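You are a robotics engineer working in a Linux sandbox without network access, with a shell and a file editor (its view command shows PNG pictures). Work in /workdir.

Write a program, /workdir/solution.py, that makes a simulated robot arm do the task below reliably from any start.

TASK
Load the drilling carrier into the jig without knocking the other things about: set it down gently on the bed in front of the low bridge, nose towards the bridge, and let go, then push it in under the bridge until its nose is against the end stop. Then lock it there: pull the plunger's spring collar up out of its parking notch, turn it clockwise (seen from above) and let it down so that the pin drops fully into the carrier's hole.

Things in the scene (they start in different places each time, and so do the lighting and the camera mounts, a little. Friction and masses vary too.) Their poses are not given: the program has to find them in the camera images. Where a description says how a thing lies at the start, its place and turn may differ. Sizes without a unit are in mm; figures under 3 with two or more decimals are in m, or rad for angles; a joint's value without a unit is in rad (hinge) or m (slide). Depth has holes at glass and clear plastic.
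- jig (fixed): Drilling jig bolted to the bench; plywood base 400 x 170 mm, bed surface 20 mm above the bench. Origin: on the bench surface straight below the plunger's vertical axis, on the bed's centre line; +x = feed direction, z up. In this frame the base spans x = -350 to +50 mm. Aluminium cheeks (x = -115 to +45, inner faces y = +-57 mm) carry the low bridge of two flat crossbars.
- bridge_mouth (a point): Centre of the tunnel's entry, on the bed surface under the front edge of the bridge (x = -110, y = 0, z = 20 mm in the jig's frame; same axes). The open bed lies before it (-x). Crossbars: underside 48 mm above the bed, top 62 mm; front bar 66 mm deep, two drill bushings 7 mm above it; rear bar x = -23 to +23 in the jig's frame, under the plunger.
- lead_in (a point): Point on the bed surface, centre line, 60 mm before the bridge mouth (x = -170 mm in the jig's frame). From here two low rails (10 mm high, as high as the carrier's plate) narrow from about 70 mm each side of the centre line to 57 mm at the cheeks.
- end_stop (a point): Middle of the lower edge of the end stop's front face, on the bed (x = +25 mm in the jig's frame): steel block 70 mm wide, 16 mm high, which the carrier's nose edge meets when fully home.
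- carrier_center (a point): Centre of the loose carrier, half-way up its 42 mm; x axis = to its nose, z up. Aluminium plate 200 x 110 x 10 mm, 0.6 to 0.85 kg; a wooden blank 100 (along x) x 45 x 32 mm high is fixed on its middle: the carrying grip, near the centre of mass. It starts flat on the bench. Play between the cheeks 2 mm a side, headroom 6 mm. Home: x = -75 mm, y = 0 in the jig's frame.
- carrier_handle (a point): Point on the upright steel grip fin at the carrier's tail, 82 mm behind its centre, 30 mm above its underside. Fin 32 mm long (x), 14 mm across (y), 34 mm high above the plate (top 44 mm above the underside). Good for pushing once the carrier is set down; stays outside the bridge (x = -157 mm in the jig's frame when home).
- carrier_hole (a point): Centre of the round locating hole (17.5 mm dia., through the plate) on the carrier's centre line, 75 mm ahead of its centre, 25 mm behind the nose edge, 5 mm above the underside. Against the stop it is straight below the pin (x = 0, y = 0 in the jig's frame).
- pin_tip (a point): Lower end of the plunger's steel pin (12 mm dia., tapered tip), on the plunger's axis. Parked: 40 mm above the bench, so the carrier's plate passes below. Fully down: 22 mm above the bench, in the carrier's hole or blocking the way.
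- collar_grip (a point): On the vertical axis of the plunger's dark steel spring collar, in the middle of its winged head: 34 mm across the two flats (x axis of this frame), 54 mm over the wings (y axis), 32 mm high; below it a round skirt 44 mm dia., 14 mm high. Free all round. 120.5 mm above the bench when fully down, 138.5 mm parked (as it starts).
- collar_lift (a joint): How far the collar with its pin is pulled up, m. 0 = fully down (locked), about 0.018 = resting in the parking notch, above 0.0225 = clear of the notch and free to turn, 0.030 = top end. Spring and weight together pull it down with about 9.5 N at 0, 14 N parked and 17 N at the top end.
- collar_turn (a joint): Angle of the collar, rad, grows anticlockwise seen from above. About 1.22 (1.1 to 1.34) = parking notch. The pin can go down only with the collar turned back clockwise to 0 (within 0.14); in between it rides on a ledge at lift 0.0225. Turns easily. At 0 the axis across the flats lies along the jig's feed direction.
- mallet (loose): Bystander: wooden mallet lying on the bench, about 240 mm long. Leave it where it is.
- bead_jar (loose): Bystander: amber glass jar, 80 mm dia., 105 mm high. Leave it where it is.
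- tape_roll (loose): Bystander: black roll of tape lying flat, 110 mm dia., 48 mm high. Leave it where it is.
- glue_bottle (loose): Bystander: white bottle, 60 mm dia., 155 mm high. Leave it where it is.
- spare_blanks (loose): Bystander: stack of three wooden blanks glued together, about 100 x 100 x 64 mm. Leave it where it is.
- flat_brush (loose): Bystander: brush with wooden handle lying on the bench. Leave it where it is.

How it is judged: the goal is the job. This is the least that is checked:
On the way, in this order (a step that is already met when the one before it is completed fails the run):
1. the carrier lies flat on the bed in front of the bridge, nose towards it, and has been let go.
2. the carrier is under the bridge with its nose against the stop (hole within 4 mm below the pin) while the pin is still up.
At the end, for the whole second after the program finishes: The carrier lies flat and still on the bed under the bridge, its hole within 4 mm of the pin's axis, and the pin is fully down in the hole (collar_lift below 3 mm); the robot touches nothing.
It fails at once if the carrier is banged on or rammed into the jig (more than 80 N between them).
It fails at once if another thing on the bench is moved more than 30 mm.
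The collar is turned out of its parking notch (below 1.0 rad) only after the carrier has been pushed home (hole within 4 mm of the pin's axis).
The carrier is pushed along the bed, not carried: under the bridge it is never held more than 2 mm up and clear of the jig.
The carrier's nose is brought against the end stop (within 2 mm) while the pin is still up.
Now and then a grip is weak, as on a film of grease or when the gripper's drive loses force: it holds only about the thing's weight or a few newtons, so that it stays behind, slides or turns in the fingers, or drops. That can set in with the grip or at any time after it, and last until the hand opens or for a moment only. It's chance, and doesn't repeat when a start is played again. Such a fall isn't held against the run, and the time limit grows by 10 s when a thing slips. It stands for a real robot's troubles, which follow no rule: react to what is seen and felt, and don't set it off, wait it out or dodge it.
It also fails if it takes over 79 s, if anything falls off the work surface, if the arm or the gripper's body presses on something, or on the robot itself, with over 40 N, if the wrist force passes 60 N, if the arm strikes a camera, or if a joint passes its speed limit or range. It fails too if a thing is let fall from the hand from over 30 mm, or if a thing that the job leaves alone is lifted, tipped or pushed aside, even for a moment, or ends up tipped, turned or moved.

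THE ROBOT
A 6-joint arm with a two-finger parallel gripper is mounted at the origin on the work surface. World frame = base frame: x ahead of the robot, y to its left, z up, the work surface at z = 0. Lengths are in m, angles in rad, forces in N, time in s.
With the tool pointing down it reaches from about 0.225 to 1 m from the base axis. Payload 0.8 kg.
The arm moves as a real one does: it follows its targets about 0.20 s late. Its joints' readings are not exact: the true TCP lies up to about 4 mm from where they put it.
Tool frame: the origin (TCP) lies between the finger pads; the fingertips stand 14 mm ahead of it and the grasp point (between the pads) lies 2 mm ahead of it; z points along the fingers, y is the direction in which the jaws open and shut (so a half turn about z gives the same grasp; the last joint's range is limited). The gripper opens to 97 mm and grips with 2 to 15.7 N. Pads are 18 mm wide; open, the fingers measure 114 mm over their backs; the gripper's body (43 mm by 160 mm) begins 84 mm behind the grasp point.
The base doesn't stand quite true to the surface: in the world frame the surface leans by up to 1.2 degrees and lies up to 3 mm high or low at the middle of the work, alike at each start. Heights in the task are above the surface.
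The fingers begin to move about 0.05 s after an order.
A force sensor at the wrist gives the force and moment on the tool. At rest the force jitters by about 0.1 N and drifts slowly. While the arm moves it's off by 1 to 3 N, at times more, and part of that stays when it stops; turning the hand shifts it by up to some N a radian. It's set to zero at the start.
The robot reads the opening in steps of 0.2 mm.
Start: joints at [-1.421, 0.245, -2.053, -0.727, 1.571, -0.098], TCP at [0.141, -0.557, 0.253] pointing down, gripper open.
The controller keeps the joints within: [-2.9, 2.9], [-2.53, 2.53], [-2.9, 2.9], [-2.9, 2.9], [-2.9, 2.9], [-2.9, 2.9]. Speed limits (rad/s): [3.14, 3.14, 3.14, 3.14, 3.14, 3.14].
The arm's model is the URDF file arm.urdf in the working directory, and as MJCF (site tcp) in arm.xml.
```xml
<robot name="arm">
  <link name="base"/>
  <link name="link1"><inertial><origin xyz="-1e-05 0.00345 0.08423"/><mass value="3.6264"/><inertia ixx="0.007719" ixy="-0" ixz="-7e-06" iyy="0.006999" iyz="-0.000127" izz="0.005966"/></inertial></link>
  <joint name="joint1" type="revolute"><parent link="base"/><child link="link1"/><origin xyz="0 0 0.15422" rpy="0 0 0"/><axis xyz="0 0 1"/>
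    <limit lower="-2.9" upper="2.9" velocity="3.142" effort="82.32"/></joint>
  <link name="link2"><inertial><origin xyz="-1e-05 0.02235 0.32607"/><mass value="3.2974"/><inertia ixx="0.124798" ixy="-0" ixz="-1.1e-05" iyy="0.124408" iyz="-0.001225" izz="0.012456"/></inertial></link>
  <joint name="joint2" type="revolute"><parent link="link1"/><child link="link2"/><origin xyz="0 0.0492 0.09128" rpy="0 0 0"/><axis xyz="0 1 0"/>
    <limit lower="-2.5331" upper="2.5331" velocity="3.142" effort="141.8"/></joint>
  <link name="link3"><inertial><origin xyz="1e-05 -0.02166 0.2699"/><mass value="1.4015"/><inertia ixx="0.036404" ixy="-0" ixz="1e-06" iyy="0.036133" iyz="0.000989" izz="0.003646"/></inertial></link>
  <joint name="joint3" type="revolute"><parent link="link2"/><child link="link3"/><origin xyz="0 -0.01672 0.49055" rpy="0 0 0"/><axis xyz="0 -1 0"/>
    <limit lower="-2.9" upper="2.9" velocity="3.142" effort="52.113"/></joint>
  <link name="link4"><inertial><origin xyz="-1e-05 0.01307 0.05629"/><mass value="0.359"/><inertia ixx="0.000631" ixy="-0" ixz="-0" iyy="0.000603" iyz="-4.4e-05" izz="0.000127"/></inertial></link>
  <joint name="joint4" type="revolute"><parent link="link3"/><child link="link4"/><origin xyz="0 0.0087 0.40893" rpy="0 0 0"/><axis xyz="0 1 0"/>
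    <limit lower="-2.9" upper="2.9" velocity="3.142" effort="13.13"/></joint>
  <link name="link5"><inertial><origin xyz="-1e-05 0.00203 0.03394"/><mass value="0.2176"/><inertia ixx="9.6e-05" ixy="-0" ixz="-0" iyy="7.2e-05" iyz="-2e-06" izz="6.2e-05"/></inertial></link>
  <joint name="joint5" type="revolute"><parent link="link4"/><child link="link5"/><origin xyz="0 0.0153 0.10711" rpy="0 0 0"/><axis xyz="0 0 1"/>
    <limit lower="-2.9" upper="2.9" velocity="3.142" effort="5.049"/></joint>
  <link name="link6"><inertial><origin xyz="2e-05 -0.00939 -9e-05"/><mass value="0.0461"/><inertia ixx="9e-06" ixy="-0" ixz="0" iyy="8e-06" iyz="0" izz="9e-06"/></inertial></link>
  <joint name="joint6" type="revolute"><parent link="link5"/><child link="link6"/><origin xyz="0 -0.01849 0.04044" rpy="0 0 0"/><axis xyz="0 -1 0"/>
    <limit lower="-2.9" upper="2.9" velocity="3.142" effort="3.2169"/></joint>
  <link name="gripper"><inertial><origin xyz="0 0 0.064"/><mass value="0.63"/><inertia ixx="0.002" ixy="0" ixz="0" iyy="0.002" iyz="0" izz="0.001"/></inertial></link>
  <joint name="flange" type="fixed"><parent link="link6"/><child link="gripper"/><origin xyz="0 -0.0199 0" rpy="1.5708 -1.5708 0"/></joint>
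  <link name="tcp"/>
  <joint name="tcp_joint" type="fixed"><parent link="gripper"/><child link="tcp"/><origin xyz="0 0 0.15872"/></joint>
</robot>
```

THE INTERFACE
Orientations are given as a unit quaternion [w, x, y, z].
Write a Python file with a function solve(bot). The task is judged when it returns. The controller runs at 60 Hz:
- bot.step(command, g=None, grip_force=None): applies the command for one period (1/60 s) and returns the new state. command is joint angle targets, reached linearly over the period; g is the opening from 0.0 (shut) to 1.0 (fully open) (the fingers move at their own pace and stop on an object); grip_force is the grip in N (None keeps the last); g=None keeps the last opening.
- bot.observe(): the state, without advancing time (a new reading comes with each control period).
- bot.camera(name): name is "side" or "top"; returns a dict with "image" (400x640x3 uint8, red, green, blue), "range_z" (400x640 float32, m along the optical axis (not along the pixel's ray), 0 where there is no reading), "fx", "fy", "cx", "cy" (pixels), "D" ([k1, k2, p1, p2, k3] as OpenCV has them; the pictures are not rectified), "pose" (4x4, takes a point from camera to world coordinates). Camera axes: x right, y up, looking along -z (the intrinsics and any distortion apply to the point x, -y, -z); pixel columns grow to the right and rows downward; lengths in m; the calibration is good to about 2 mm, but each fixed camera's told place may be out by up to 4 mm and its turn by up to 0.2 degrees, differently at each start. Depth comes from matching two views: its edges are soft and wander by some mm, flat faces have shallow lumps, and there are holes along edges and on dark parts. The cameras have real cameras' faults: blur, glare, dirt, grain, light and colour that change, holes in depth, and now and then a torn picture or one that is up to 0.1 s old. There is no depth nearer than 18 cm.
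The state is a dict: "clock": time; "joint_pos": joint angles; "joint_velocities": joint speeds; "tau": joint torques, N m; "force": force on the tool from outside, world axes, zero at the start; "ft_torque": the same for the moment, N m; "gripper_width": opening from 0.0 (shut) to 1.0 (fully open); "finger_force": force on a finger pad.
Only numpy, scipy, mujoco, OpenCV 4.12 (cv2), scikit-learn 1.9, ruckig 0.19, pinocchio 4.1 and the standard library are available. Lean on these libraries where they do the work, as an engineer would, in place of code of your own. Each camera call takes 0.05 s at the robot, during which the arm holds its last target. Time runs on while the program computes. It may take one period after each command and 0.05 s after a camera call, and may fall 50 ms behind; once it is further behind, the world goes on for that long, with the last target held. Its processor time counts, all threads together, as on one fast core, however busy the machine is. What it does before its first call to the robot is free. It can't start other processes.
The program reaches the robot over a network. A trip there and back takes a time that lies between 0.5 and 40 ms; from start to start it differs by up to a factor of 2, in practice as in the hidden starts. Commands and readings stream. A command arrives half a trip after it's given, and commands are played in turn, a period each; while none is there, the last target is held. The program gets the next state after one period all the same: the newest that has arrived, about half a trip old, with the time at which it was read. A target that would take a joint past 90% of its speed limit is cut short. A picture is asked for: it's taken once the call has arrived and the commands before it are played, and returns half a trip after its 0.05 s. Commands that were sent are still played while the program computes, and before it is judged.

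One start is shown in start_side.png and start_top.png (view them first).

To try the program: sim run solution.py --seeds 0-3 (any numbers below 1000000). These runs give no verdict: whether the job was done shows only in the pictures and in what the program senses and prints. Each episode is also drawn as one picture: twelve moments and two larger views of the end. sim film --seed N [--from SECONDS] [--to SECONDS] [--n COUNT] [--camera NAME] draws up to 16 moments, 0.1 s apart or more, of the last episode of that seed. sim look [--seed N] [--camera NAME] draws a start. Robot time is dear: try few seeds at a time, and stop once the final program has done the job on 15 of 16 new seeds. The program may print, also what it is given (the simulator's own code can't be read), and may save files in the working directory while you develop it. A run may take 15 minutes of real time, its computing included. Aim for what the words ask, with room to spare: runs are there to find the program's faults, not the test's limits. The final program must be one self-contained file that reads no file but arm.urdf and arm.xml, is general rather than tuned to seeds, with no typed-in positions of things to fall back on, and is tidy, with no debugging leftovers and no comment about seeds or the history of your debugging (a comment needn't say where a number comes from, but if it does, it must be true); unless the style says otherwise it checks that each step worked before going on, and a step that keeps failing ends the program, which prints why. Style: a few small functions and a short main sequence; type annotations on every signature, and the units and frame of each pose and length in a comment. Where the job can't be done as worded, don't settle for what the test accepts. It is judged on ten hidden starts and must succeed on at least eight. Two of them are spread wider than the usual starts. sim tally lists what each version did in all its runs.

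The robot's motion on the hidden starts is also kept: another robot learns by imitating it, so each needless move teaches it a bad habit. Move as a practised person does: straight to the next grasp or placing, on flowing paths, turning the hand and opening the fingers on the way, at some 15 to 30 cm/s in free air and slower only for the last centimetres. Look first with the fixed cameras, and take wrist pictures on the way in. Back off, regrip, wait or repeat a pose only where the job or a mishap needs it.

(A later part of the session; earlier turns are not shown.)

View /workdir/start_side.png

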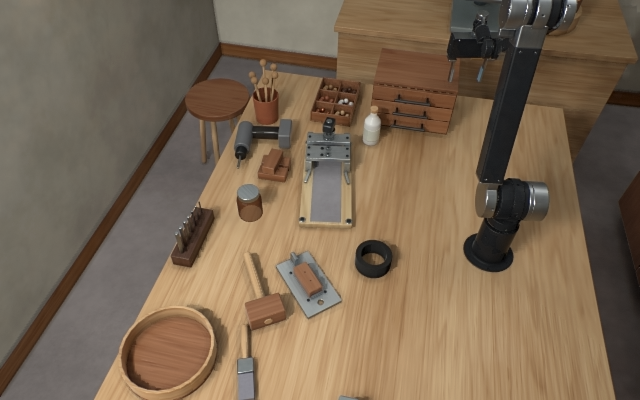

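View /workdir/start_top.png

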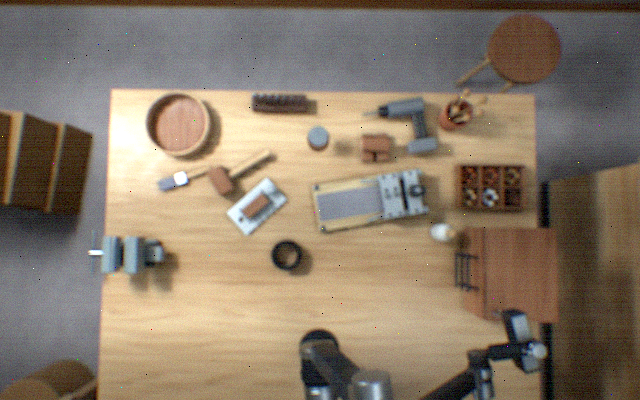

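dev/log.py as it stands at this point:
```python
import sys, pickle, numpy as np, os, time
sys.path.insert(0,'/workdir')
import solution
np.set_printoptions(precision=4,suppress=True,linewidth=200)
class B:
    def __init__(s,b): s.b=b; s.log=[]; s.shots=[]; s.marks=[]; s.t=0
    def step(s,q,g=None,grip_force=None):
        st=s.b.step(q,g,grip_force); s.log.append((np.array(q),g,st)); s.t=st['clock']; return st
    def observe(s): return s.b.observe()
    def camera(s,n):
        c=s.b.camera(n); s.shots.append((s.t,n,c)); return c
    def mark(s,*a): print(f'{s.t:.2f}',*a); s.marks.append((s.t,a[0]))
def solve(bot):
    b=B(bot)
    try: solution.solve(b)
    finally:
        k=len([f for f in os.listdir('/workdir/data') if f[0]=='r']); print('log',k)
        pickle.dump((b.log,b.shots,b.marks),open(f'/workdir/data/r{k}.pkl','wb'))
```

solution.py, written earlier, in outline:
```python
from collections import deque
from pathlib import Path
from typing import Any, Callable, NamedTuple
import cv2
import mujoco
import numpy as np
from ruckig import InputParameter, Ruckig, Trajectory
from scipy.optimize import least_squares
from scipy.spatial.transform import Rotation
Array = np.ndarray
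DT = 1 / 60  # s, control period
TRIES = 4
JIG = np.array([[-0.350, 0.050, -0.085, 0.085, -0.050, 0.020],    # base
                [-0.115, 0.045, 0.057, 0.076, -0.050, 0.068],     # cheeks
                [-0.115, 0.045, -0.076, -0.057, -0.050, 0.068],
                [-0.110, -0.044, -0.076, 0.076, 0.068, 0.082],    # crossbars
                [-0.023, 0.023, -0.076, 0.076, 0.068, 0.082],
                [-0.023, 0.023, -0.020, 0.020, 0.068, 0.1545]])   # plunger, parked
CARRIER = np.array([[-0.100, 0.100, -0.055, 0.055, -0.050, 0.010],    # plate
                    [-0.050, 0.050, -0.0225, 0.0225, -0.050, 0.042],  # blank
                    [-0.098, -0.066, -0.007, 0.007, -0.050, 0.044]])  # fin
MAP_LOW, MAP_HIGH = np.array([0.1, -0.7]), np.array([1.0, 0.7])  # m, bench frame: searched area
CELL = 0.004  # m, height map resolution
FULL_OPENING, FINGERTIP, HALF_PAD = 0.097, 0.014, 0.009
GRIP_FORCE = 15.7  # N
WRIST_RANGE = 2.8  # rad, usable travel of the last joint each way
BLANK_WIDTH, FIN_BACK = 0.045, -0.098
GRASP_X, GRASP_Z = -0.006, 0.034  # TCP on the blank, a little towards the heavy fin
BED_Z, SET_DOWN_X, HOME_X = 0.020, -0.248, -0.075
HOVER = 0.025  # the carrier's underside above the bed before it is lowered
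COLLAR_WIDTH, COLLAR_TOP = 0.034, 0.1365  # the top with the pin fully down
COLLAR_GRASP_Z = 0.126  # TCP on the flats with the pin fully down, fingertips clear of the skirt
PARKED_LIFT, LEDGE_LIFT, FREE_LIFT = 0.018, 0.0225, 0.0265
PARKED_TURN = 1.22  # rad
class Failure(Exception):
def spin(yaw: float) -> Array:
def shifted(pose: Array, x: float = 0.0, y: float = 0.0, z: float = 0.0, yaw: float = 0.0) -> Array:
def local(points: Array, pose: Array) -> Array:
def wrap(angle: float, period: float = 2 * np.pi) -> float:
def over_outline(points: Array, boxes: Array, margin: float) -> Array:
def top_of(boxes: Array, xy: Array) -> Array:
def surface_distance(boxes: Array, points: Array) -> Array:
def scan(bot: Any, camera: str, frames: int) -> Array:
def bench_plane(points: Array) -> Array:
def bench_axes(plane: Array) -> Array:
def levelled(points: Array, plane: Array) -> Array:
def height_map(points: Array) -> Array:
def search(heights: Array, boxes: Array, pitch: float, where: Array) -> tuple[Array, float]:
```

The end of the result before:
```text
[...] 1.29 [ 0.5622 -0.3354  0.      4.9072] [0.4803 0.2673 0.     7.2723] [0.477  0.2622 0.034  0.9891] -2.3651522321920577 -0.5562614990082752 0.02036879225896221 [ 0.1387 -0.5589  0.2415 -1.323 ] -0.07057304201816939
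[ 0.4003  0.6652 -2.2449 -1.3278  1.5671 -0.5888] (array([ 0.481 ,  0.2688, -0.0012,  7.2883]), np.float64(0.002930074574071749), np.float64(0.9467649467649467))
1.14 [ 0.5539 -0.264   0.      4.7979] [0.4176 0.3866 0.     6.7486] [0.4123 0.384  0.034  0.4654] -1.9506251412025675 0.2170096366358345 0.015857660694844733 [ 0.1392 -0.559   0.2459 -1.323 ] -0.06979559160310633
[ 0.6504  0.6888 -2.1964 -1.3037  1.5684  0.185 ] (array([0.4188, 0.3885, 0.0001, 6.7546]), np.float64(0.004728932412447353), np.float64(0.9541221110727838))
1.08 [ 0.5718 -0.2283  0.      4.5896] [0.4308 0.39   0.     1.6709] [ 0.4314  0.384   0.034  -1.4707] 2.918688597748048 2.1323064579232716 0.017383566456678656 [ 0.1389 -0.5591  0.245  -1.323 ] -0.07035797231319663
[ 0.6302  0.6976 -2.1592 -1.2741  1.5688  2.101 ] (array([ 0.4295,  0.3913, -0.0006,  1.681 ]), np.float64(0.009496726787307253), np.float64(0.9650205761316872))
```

```bash
cd /workdir; sim run dev/log.py --seeds 0; ls pics
```

```text
seed 0: stopped at 23.88 s: the force at the wrist passed 60 N (23.88 s, 0.09 s of it while the program computed)
  peaks (forces smoothed over 0.04 s; joint_speed as a share of its limit): {'wrist_N': 60.14, 'joint_speed': 0.32}
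  printed:
    0.00 plan [ 0.4682 -0.3057  0.      4.4996] [0.4838 0.4117 0.     5.6632] [ 0.4789  0.4152  0.034  -0.62  ] -1.1635205064538603 1.2743303899025906
    5.26 at grasp [-0.0007 -0.0008  0.0031 -0.    ] [ 0.6253  0.7407 -2.0107 -1.1681  1.57    1.2453]
    5.67 grip 0.045084507042253516 [-2.0716 -0.3911  3.7863 -0.4588  0.5524  0.0117]
    8.72 hover 0.030610546469688416 [ 5.9443  0.0379  0.1633 -0.0079 -0.2271 -0.0229] [-0.0007  0.0011  0.0005  0.002 ] 0.00037570422535211266
    8.72 seen [0.    0.    0.025] 0.0 0.0 0.0
    10.56 touch [ 0.     -0.     -0.008  -0.0006] [ 0.   -0.   -0.01 -0.  ] [ 6.1096  0.1417  0.2076 -0.0119 -0.2212 -0.0217]
    10.96 touched [ 0.     -0.     -0.0099 -0.0006] [ 5.9605  0.2005  0.1051  0.0027 -0.2251 -0.0159]
    12.88 behind 0.00037570422535211266
    17.48 stop [-0.1691 -0.001   0.0557] [-0.167 -0.     0.056] [ 0.0667 -0.1133 -0.4613 -0.0102  0.0094 -0.0017]
    17.88 stopped [-0.1672 -0.0008  0.0557] [ 0.0053  0.1519 -0.274   0.0008  0.005   0.0051]
    21.38 collar 0.03625545774647887 [-15.4237   7.711   23.3131   1.5546   3.0202   0.1268]
    21.88 centred [-0.0034  0.0015 -0.     -0.    ] [-12.2841   6.9017  21.4034   1.4476   2.5493   0.1491]
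    22.71 lifted [-0.0068  0.0012  0.0019 -0.005 ] [-0.0038  0.001   0.0085 -0.    ] [  6.3696  -9.3927 -13.9176  -1.7737  -1.0641  -0.1662]
    log 0
seed 0 drawn, picture: /workdir/pics/film_7_0.png
1 run
film_7_0.png
```

View /workdir/pics/film_7_0.png

```bash
cd /workdir; cat > dev/dump.py <<'E'
import sys,pickle; sys.path[:0]=['dev','.']
from solution import *
import mujoco
np.set_printoptions(precision=1,suppress=True,linewidth=220,floatmode='fixed',sign=' ')
k,a,b,n=int(sys.argv[1]),float(sys.argv[2]),float(sys.argv[3]),int(sys.argv[4])
log,shots,marks=pickle.load(open(f'data/r{k}.pkl','rb'))
m=mujoco.MjModel.from_xml_path('arm.xml'); d=mujoco.MjData(m)
def fk(q):
    d.qpos[:]=q; mujoco.mj_kinematics(m,d); R=d.site('tcp').xmat.reshape(3,3)
    return np.r_[d.site('tcp').xpos*1e3,np.degrees(np.arctan2(R[1,0],R[0,0]))],np.degrees(R[:2,2])
for q,g,s in [l for l in log if a<=l[2]['clock']<=b][::n]:
    p,t=fk(s['joint_pos']); c,tc=fk(q)
    print(f"{s['clock']:.2f}",c,p-c,t-tc,'F',s['force'],'T*10',s['ft_torque']*10,f"g {g*97:.0f} w {s['gripper_width']*97:.1f} ff {s['finger_force']:.1f}")
E
python dev/dump.py 0 0 4.8 20;echo; python dev/dump.py 0 4.8 6.8 3; echo; python dev/dump.py 0 20.5 24 4
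```

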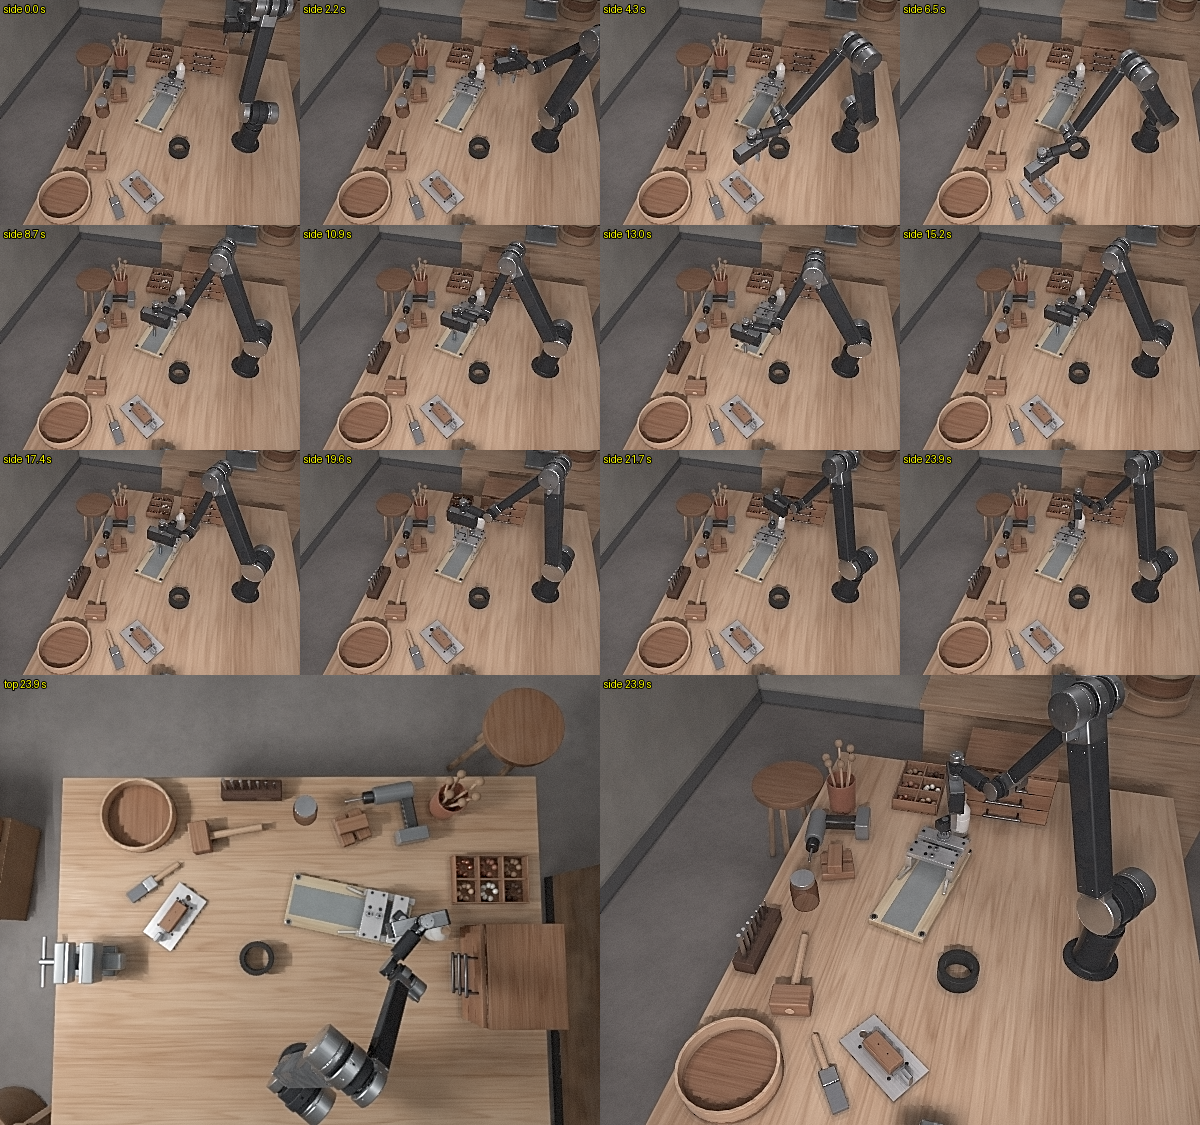

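```text
0.41 [ 140.9 -556.9  251.7  -75.8] [-0.0 -0.0 -0.0 -0.0] [ 0.5  0.6] F [-0.1 -0.0  0.0] T*10 [ 0.0  0.0 -0.0] g 75 w 96.9 ff 0.0
0.74 [ 151.6 -526.2  248.2  -74.5] [-10.1 -27.2   3.2  -1.2] [ 0.1  0.0] F [-1.6 -0.9 -0.2] T*10 [-0.1  0.3  0.1] g 75 w 75.5 ff 0.0
1.07 [ 181.4 -440.8  238.4  -71.0] [-19.2 -56.0   6.5  -2.4] [ 0.0  0.0] F [-0.4  1.6  0.3] T*10 [-0.1  0.0  0.1] g 75 w 75.0 ff 0.0
1.41 [ 212.0 -353.2  228.4  -67.4] [-19.4 -58.3   7.1  -2.5] [ 0.0  0.0] F [-1.3  1.6 -1.1] T*10 [-0.0  0.3 -0.1] g 75 w 75.0 ff 0.0
1.74 [ 242.5 -265.6  218.4  -63.7] [-19.2 -58.3   7.2  -2.5] [ 0.0 -0.0] F [-0.7  0.7  0.1] T*10 [ 0.1  0.3  0.2] g 75 w 75.0 ff 0.0
2.08 [ 273.1 -178.0  208.4  -60.1] [-18.9 -58.4   7.1  -2.5] [ 0.0 -0.0] F [-1.4 -0.0 -0.5] T*10 [ 0.2  0.5  0.0] g 75 w 75.0 ff 0.0
2.41 [303.6 -90.4 198.4 -56.5] [-18.9 -58.7   7.1  -2.5] [ 0.1 -0.0] F [-0.5  0.1 -0.5] T*10 [ 0.0  0.7 -0.0] g 75 w 75.0 ff 0.0
2.74 [334.2  -2.7 188.3 -52.9] [-19.1 -59.5   9.9  -2.5] [ 0.5 -0.3] F [-1.0  1.9 -2.3] T*10 [-0.1  0.6 -0.0] g 75 w 75.0 ff 0.0
3.08 [364.7  84.9 178.3 -49.2] [-23.8 -59.8   7.3  -2.5] [ 0.1 -0.2] F [-2.3  1.8  1.3] T*10 [-0.0  1.1  0.1] g 75 w 75.0 ff 0.0
3.41 [395.2 172.5 168.3 -45.6] [-23.7 -61.1   8.0  -2.5] [ 0.1 -0.1] F [-4.0 -0.8  0.9] T*10 [ 0.1  1.0  0.2] g 75 w 75.0 ff 0.0
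3.74 [425.8 260.1 158.3 -42.0] [-22.6 -61.5   9.2  -2.4] [ 0.3 -0.1] F [-3.2 -1.2 -0.4] T*10 [ 0.0  1.1  0.2] g 75 w 75.0 ff 0.0
4.08 [456.3 347.8 148.2 -38.4] [-22.3 -61.7   9.7  -2.4] [ 0.3 -0.0] F [-2.3 -1.5  1.4] T*10 [-0.1  1.2  0.1] g 75 w 75.0 ff 0.0
4.41 [478.4 411.6 113.2 -35.7] [-14.2 -40.3  32.1  -1.6] [ 0.4  0.1] F [-5.1  1.3  0.8] T*10 [ 0.2  1.4  0.2] g 75 w 75.0 ff 0.0
4.74 [479.4 415.6  52.8 -35.5] [-3.0 -5.5 43.1 -0.1] [ 0.2 -0.1] F [-3.4 -1.4  0.6] T*10 [-0.2  1.3  0.2] g 75 w 75.0 ff 0.0

4.81 [479.3 415.5  42.5 -35.5] [-2.5 -3.9 41.6 -0.0] [ 0.2 -0.1] F [-4.1 -1.6 -0.4] T*10 [-0.0  1.2  0.2] g 75 w 75.0 ff 0.0
4.86 [479.2 415.4  36.7 -35.5] [-2.3 -3.2 38.6 -0.0] [ 0.2 -0.1] F [-3.0 -1.5 -0.2] T*10 [-0.2  1.5  0.2] g 75 w 75.0 ff 0.0
4.91 [479.2 415.4  32.9 -35.5] [-2.1 -2.8 33.8 -0.0] [ 0.1 -0.1] F [-2.8 -0.9  0.3] T*10 [-0.2  1.4  0.1] g 75 w 75.0 ff 0.0
4.96 [479.2 415.4  31.0 -35.5] [-2.0 -2.6 27.7  0.0] [ 0.1 -0.1] F [-3.5 -0.6  0.4] T*10 [-0.0  1.3  0.1] g 75 w 75.0 ff 0.0
5.01 [479.2 415.4  30.5 -35.5] [-2.1 -2.4 21.1  0.0] [ 0.1 -0.1] F [-2.8 -1.2 -0.1] T*10 [-0.1  1.4  0.1] g 75 w 75.0 ff 0.0
5.06 [479.2 415.4  30.4 -35.5] [-2.2 -2.3 14.9  0.0] [ 0.0 -0.1] F [-4.0 -1.5 -1.1] T*10 [-0.1  1.3  0.2] g 75 w 75.0 ff 0.0
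5.11 [479.2 415.4  30.4 -35.5] [-1.9 -1.9 10.1 -0.0] [-0.0 -0.1] F [-4.9 -0.7 -1.3] T*10 [-0.3  1.3  0.1] g 75 w 75.0 ff 0.0
5.16 [479.2 415.4  30.4 -35.5] [-1.4 -1.5  6.7 -0.0] [-0.0 -0.1] F [-4.9 -1.2 -1.7] T*10 [-0.1  1.4  0.2] g 75 w 75.0 ff 0.0
5.21 [479.2 415.4  30.4 -35.5] [-1.0 -1.2  4.5 -0.0] [-0.0 -0.1] F [-3.7 -1.3 -0.5] T*10 [-0.2  1.5  0.2] g 75 w 75.0 ff 0.0
5.26 [479.2 415.4  30.4 -35.5] [-0.7 -0.8  3.1 -0.0] [ 0.0 -0.0] F [-3.7 -1.0  0.0] T*10 [-0.1  1.4  0.3] g 75 w 75.0 ff 0.0
5.31 [479.2 415.4  30.4 -35.5] [-0.4 -0.5  2.3 -0.0] [ 0.0 -0.0] F [-3.6 -0.9 -0.5] T*10 [-0.2  1.4  0.2] g 0 w 75.0 ff 0.0
5.36 [479.2 415.4  30.4 -35.5] [-0.2 -0.3  1.8  0.0] [ 0.0 -0.0] F [-3.9 -0.4  0.1] T*10 [-0.2  1.4  0.2] g 0 w 74.0 ff 0.0
5.41 [479.2 415.4  30.4 -35.5] [-0.1 -0.2  1.4  0.0] [ 0.0  0.0] F [-4.0 -0.2 -0.3] T*10 [-0.2  1.3  0.3] g 0 w 68.9 ff 0.0
5.46 [479.2 415.4  30.4 -35.5] [-0.0 -0.1  1.1  0.0] [ 0.0  0.0] F [-4.1 -0.7  0.1] T*10 [-0.1  1.4  0.2] g 0 w 62.4 ff 0.0
5.51 [479.2 415.4  30.4 -35.5] [ 0.0 -0.1  0.9  0.0] [ 0.0  0.0] F [-4.0 -0.7  0.2] T*10 [ 0.1  1.5  0.1] g 0 w 55.2 ff 0.0
5.56 [479.2 415.4  30.4 -35.5] [ 0.0 -0.0  0.7  0.0] [ 0.0  0.0] F [-3.8 -0.5  0.2] T*10 [-0.2  1.2  0.1] g 0 w 47.9 ff 0.0
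5.61 [479.2 415.4  30.4 -35.5] [ 0.0  0.0  0.5 -0.0] [ 0.0  0.0] F [-3.9 -0.5 -0.8] T*10 [-3.1  3.3  0.4] g 0 w 45.1 ff 15.7
5.66 [479.2 415.4  30.4 -35.5] [ 0.1  0.0  0.5 -0.0] [ 0.0  0.0] F [-5.5 -1.5  3.7] T*10 [-4.6  6.9  0.5] g 0 w 45.1 ff 15.7
5.71 [479.2 415.4  30.4 -35.5] [ 0.1  0.0  0.5 -0.0] [ 0.0  0.0] F [-5.6 -1.5  3.7] T*10 [-4.5  6.9  0.3] g 0 w 45.1 ff 15.7
5.76 [479.2 415.4  31.0 -35.5] [ 0.1  0.0 -0.1 -0.0] [ 0.0  0.0] F [-5.5 -1.6  3.7] T*10 [-4.6  6.9  0.1] g 0 w 45.1 ff 15.7
5.81 [479.2 415.4  32.8 -35.5] [ 0.1  0.0 -1.9 -0.0] [ 0.0  0.0] F [-3.5 -0.4  0.0] T*10 [-0.9  1.5  0.5] g 0 w 45.1 ff 15.2
5.86 [479.2 415.4  36.4 -35.5] [ 0.0 -0.0 -5.5 -0.0] [ 0.0  0.0] F [-4.1 -0.8  0.6] T*10 [-1.6  2.5  0.5] g 0 w 45.1 ff 15.0
5.91 [479.3 415.5  42.0 -35.5] [ -0.0  -0.1 -11.1  -0.0] [ 0.0  0.0] F [-4.1 -0.8  0.6] T*10 [-1.7  2.5  0.4] g 0 w 45.1 ff 15.0
5.96 [479.3 415.5  48.9 -35.5] [ -0.1  -0.1 -18.0  -0.0] [ 0.0  0.0] F [-2.6  0.3  0.8] T*10 [ 0.3 -0.3  0.6] g 0 w 45.1 ff 15.0
6.01 [479.4 415.6  56.3 -35.5] [ -0.6  -0.4 -25.4  -0.0] [-0.2 -0.1] F [-2.6  0.9 -1.3] T*10 [ 1.9 -0.6  0.4] g 0 w 45.1 ff 15.0
6.06 [479.5 415.6  63.8 -35.5] [ -1.4  -0.9 -31.0  -0.0] [-0.4 -0.2] F [-3.0  0.3 -2.1] T*10 [ 2.2 -0.4  0.2] g 0 w 45.1 ff 15.0
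6.11 [479.6 415.1  71.1 -35.6] [ -1.5  -0.4 -33.5   0.1] [-0.4 -0.2] F [-3.2  0.5 -1.5] T*10 [ 1.8  0.2  0.2] g 0 w 45.1 ff 15.0
6.16 [479.8 413.4  77.4 -35.9] [ -1.6   1.4 -33.4   0.3] [-0.4 -0.2] F [-4.8 -0.6 -0.9] T*10 [-0.1  1.5  0.2] g 0 w 45.1 ff 15.0
6.21 [480.2 409.8  82.1 -36.4] [ -1.9   5.1 -30.8   0.8] [-0.3 -0.2] F [-5.7 -2.2 -0.8] T*10 [-2.0  2.6  0.1] g 0 w 44.5 ff 14.9
6.26 [480.7 404.2  84.8 -37.2] [ -1.9  11.1 -25.4   1.6] [-0.2 -0.1] F [-5.8 -1.9  1.0] T*10 [-0.2  1.6  0.3] g 0 w 30.6 ff 0.0
6.31 [481.5 396.5  86.0 -38.2] [ -2.2  19.1 -18.6   2.6] [ 0.0  0.1] F [-5.2 -1.6 -0.0] T*10 [-0.0  1.3  0.3] g 0 w 15.8 ff 0.0
6.36 [482.3 386.9  86.2 -39.6] [ -2.2  28.5 -11.5   3.7] [ 0.2  0.2] F [-4.5 -0.5  0.2] T*10 [-0.1  1.5  0.1] g 0 w 5.6 ff 0.0
6.41 [483.4 375.7  86.3 -41.2] [-1.5 37.7 -5.5  4.8] [ 0.5  0.4] F [-4.0  0.3  0.5] T*10 [ 0.5  1.2  0.2] g 0 w 1.9 ff 0.0
6.46 [484.5 363.4  86.4 -42.9] [-1.7 44.7 -2.0  5.8] [ 0.5  0.4] F [-3.8 -0.0 -0.1] T*10 [ 0.4  1.3  0.2] g 0 w 0.8 ff 0.0
6.51 [485.6 351.0  86.5 -44.7] [-2.8 49.0 -0.7  6.5] [ 0.4  0.3] F [-6.3 -0.7 -0.3] T*10 [ 0.3  1.2  0.2] g 0 w 0.4 ff 0.0
6.56 [486.7 338.6  86.6 -46.4] [-4.0 51.3 -0.8  6.9] [ 0.1  0.1] F [-6.4 -2.4 -0.3] T*10 [ 0.2  1.4  0.1] g 0 w 0.4 ff 0.0
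6.61 [487.9 326.1  86.7 -48.2] [-4.5 52.7 -0.8  7.2] [ 0.0  0.1] F [-4.3 -0.6  0.1] T*10 [ 0.1  1.1  0.1] g 0 w 0.4 ff 0.0
6.66 [489.0 313.7  86.7 -49.9] [-4.7 53.5 -0.9  7.4] [-0.0  0.1] F [-0.7 -0.4 -0.2] T*10 [ 0.2  1.2  0.2] g 0 w 0.4 ff 0.0
6.71 [490.1 301.2  86.8 -51.7] [-4.7 54.1 -0.8  7.5] [-0.1  0.1] F [-0.9 -0.2  1.8] T*10 [ 0.0  1.1 -0.0] g 0 w 0.4 ff 0.0
6.76 [491.2 288.8  86.9 -53.5] [-4.6 54.6 -0.7  7.6] [-0.1  0.0] F [-3.1 -0.8  0.6] T*10 [ 0.1  1.0  0.1] g 0 w 0.4 ff 0.0

20.51 [ 465.8 -318.8  160.4 -122.3] [  3.8   4.2  28.2   0.6] [ 0.3 -0.2] F [ 2.5 -2.9 -0.2] T*10 [-0.8 -1.1  0.2] g 65 w 65.0 ff 0.0
20.57 [ 465.7 -318.8  153.2 -122.3] [  4.5   0.8  28.6   0.3] [ 0.4 -0.3] F [ 4.1 -2.9  0.4] T*10 [-0.9 -1.4  0.3] g 65 w 65.0 ff 0.0
20.64 [ 465.7 -318.9  148.3 -122.3] [ 4.0 -0.4 25.1  0.2] [ 0.3 -0.3] F [ 4.1 -3.2 -0.4] T*10 [-0.8 -1.3  0.2] g 65 w 65.0 ff 0.0
20.71 [ 465.7 -318.9  146.6 -122.3] [ 2.7 -0.4 18.1  0.1] [ 0.2 -0.1] F [ 4.1 -2.8 -1.6] T*10 [-0.7 -1.3  0.0] g 65 w 65.0 ff 0.0
20.77 [ 465.7 -318.9  146.4 -122.3] [ 1.5 -0.1 10.9  0.1] [ 0.1 -0.0] F [ 2.7 -3.2 -0.1] T*10 [-0.6 -1.1  0.2] g 65 w 65.0 ff 0.0
20.84 [ 465.7 -318.9  146.4 -122.3] [ 0.8  0.1  5.8  0.0] [-0.0  0.0] F [ 3.6 -2.3 -0.0] T*10 [-0.7 -1.3  0.1] g 65 w 65.0 ff 0.0
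20.91 [ 465.7 -318.9  146.4 -122.3] [ 0.5  0.1  3.0  0.0] [-0.0  0.0] F [ 3.7 -2.6 -0.7] T*10 [-0.7 -1.3  0.2] g 65 w 65.0 ff 0.0
20.98 [ 465.7 -318.9  146.4 -122.3] [ 0.4 -0.0  1.7  0.0] [-0.0  0.0] F [ 4.1 -2.7 -0.4] T*10 [-0.7 -1.2  0.1] g 65 w 65.0 ff 0.0
21.04 [ 465.7 -318.9  146.4 -122.3] [ 0.4 -0.1  1.2 -0.0] [ 0.0 -0.0] F [ 3.5 -2.3  0.0] T*10 [-0.6 -1.1  0.1] g 0 w 65.0 ff 0.0
21.11 [ 465.7 -318.9  146.4 -122.3] [ 0.3 -0.2  0.9 -0.0] [ 0.0 -0.0] F [ 4.0 -2.3  0.2] T*10 [-0.8 -1.3  0.1] g 0 w 60.9 ff 0.0
21.18 [ 465.7 -318.9  146.4 -122.3] [ 0.3 -0.2  0.8 -0.0] [ 0.0 -0.0] F [ 3.7 -2.4  0.1] T*10 [-0.8 -1.3  0.1] g 0 w 52.4 ff 0.0
21.24 [ 465.6 -318.9  146.4 -122.3] [-1.4 -0.6  0.2 -0.0] [-0.3 -0.2] F [-17.0   6.2  21.4] T*10 [ 19.1  41.6   1.7] g 0 w 43.0 ff 11.9
21.31 [ 465.2 -318.7  146.4 -122.3] [-3.4 -0.3 -1.2 -0.1] [-0.6 -0.2] F [-14.7   6.4  26.4] T*10 [ 17.5  35.6   1.2] g 0 w 36.3 ff 15.5
21.38 [ 464.7 -318.5  146.4 -122.3] [-2.8 -0.4 -1.2 -0.1] [-0.5 -0.2] F [-11.4   5.2  22.5] T*10 [ 14.8  28.6   1.0] g 0 w 36.3 ff 15.5
21.44 [ 464.3 -318.4  146.4 -122.3] [-2.3 -0.5 -1.2 -0.1] [-0.5 -0.2] F [-11.0   5.3  21.7] T*10 [ 15.0  28.0   1.1] g 0 w 36.3 ff 15.5
21.51 [ 464.0 -318.2  146.4 -122.3] [-1.9 -0.6 -1.2 -0.1] [-0.5 -0.2] F [-10.9   5.5  21.1] T*10 [ 15.5  27.9   1.2] g 0 w 36.3 ff 15.5
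21.57 [ 463.6 -318.0  146.4 -122.3] [-1.6 -0.8 -1.2 -0.1] [-0.5 -0.2] F [-11.0   5.8  20.8] T*10 [ 15.6  28.3   1.3] g 0 w 36.3 ff 15.5
21.64 [ 463.3 -317.9  146.4 -122.3] [-1.2 -1.0 -1.2 -0.1] [-0.5 -0.2] F [-11.0   5.9  20.5] T*10 [ 16.1  28.5   1.5] g 0 w 36.3 ff 15.5
21.71 [ 463.0 -317.7  146.4 -122.3] [-0.9 -1.1 -1.2 -0.1] [-0.4 -0.2] F [-9.8  4.7 20.4] T*10 [ 14.3  26.4   1.4] g 0 w 36.3 ff 15.6
21.77 [ 462.6 -317.6  146.4 -122.3] [-0.6 -1.2 -1.2 -0.1] [-0.4 -0.2] F [-9.2  4.5 20.6] T*10 [ 13.6  25.4   1.4] g 0 w 36.3 ff 15.5
21.84 [ 462.4 -317.4  146.4 -122.3] [-0.3 -1.3 -1.2 -0.1] [-0.4 -0.2] F [-8.4  4.4 21.0] T*10 [ 13.5  24.6   1.2] g 0 w 36.3 ff 15.5
21.91 [ 462.1 -317.3  146.4 -122.3] [-0.1 -1.5 -1.2 -0.1] [-0.3 -0.2] F [-8.0  4.5 21.6] T*10 [ 14.2  23.3   1.4] g 0 w 36.3 ff 15.5
21.98 [ 461.8 -317.2  147.4 -122.3] [ 0.2 -1.6 -2.2 -0.1] [-0.3 -0.2] F [-7.4  4.4 21.7] T*10 [ 13.8  22.2   1.2] g 0 w 36.3 ff 15.5
22.04 [ 461.6 -317.0  149.3 -122.3] [ 0.3 -1.7 -4.1 -0.1] [-0.3 -0.2] F [-6.8  4.1 21.8] T*10 [ 13.3  21.0   1.1] g 0 w 36.3 ff 15.5
22.11 [ 461.4 -316.9  151.3 -122.3] [ 0.5 -1.8 -6.0 -0.1] [-0.2 -0.2] F [-3.1  1.5 14.1] T*10 [  7.9  13.7   0.5] g 0 w 36.3 ff 15.3
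22.18 [ 461.3 -316.8  153.3 -122.3] [ 0.5 -1.7 -7.8 -0.1] [-0.2 -0.2] F [ 0.5 -0.9  6.0] T*10 [ 2.7  6.2 -0.3] g 0 w 36.3 ff 15.1
22.24 [ 461.3 -316.8  154.7 -122.3] [ 0.2 -1.3 -8.9 -0.2] [-0.3 -0.1] F [ 5.4 -4.4 -2.3] T*10 [-5.5 -4.8 -0.7] g 0 w 36.3 ff 15.0
22.31 [ 461.3 -316.8  154.9 -122.3] [-0.5 -0.8 -8.6 -0.2] [-0.4  0.1] F [  9.2  -8.2 -10.0] T*10 [-12.8 -10.9  -0.7] g 0 w 35.9 ff 15.1
22.38 [ 461.4 -316.9  154.9 -122.3] [-1.5 -0.6 -7.8 -0.2] [-0.5  0.1] F [  8.8 -11.2 -14.8] T*10 [-17.4 -10.3  -1.2] g 0 w 35.5 ff 15.1
22.44 [ 461.5 -317.1  154.9 -122.3] [-2.0 -0.5 -7.2 -0.2] [-0.6  0.2] F [  9.3 -11.3 -15.0] T*10 [-17.2 -11.2  -1.2] g 0 w 35.3 ff 15.2
22.51 [ 461.6 -317.3  154.9 -122.3] [-2.3 -0.3 -6.8 -0.3] [-0.6  0.2] F [  9.6 -11.8 -14.6] T*10 [-17.8 -11.6  -1.2] g 0 w 35.1 ff 15.2
22.57 [ 461.7 -317.5  154.9 -122.3] [-2.6 -0.2 -6.6 -0.3] [-0.6  0.2] F [  9.6 -12.0 -14.6] T*10 [-18.1 -11.7  -1.3] g 0 w 35.1 ff 15.3
22.64 [ 461.8 -317.6  154.9 -122.3] [-2.8  0.0 -6.5 -0.3] [-0.6  0.2] F [  9.7 -12.3 -14.7] T*10 [-18.6 -11.8  -1.1] g 0 w 34.9 ff 15.3
22.71 [ 461.9 -317.8  154.9 -122.3] [-3.0  0.2 -6.5 -0.3] [-0.6  0.2] F [ 10.0 -12.0 -14.0] T*10 [-18.4 -12.1  -1.3] g 0 w 34.9 ff 15.3
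22.77 [ 462.0 -318.0  154.9 -122.4] [-3.2  0.4 -6.6 -0.2] [-0.6  0.2] F [ 10.0 -12.2 -14.0] T*10 [-18.5 -12.0  -1.2] g 0 w 34.9 ff 15.3
22.84 [ 462.2 -318.2  154.9 -123.1] [-3.4  0.5 -6.6  0.5] [-0.6  0.2] F [ 10.2 -12.0 -14.0] T*10 [-18.5 -12.3  -1.4] g 0 w 34.9 ff 15.3
22.91 [ 462.3 -318.4  154.9 -124.9] [-3.6  0.7 -6.6  2.3] [-0.6  0.2] F [ 10.0 -11.9 -13.8] T*10 [-18.6 -12.4  -1.3] g 0 w 34.8 ff 15.3
22.98 [ 462.4 -318.6  154.9 -127.8] [-3.8  0.9 -6.7  4.8] [-0.7  0.2] F [  9.0 -11.6 -14.3] T*10 [-17.9 -11.7  -1.3] g 0 w 34.8 ff 15.3
23.04 [ 462.5 -318.8  154.9 -131.5] [-4.1  1.2 -6.9  7.4] [-0.7  0.3] F [  7.9 -11.2 -13.5] T*10 [-15.9  -9.5  -0.8] g 0 w 34.8 ff 15.3
23.11 [ 462.5 -318.9  154.9 -135.3] [-4.5  1.6 -7.2  9.4] [-0.8  0.4] F [  5.4  -9.0 -13.5] T*10 [-13.1  -5.2  -0.5] g 0 w 34.9 ff 15.4
23.18 [ 462.5 -319.0  154.9 -139.1] [-5.0  2.0 -7.6 10.8] [-0.9  0.4] F [  0.8  -5.7 -11.8] T*10 [-6.8  2.0  0.7] g 0 w 34.9 ff 15.5
23.24 [ 462.5 -319.1  154.9 -142.9] [-5.3  2.5 -7.9 11.7] [-1.0  0.5] F [-4.9 -0.7 -3.8] T*10 [  4.3  13.7   2.7] g 0 w 34.9 ff 15.7
23.31 [ 462.3 -319.0  154.9 -146.8] [-5.6  2.9 -8.2 12.3] [-1.1  0.6] F [-9.7  4.3  2.8] T*10 [ 13.6  21.9   4.5] g 0 w 34.9 ff 16.0
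23.38 [ 462.0 -318.9  154.9 -150.6] [-6.0  3.2 -8.2 12.6] [-1.1  0.6] F [-11.3   4.8   4.9] T*10 [ 14.2  26.9   5.1] g 0 w 35.1 ff 16.2
23.44 [ 461.7 -318.8  154.9 -154.4] [-6.3  3.3 -8.2 12.8] [-1.2  0.6] F [-15.2   4.8   7.0] T*10 [ 14.2  32.9   5.7] g 0 w 35.5 ff 16.5
23.51 [ 461.2 -318.6  154.9 -158.2] [-6.7  3.2 -8.3 12.9] [-1.3  0.5] F [-18.1   5.6   8.7] T*10 [ 14.8  38.7   6.2] g 0 w 35.9 ff 17.1
23.57 [ 460.7 -318.5  154.9 -162.0] [-7.1  2.9 -8.3 12.9] [-1.4  0.5] F [-19.2   3.9  11.0] T*10 [ 15.6  43.5   6.5] g 0 w 36.3 ff 17.8
23.64 [ 460.1 -318.4  154.9 -165.9] [-7.6  2.7 -8.3 12.9] [-1.5  0.5] F [-23.8   4.7  12.7] T*10 [ 16.9  48.6   7.1] g 0 w 36.6 ff 18.7
23.71 [ 459.4 -318.2  154.9 -169.7] [-8.1  2.5 -8.4 13.0] [-1.6  0.4] F [-27.5   3.9  17.3] T*10 [ 18.6  53.9   7.7] g 0 w 36.8 ff 19.8
23.77 [ 458.6 -318.1  154.9 -173.5] [-8.5  2.4 -8.4 13.0] [-1.7  0.4] F [-28.9   5.9  20.1] T*10 [ 20.9  59.0   8.0] g 0 w 37.0 ff 21.1
23.84 [ 457.8 -317.9  155.0 -177.3] [-9.8  2.3 -8.7 13.0] [-1.9  0.3] F [-45.5  12.5  37.0] T*10 [ 38.1  89.2   8.4] g 0 w 34.2 ff 24.3
```

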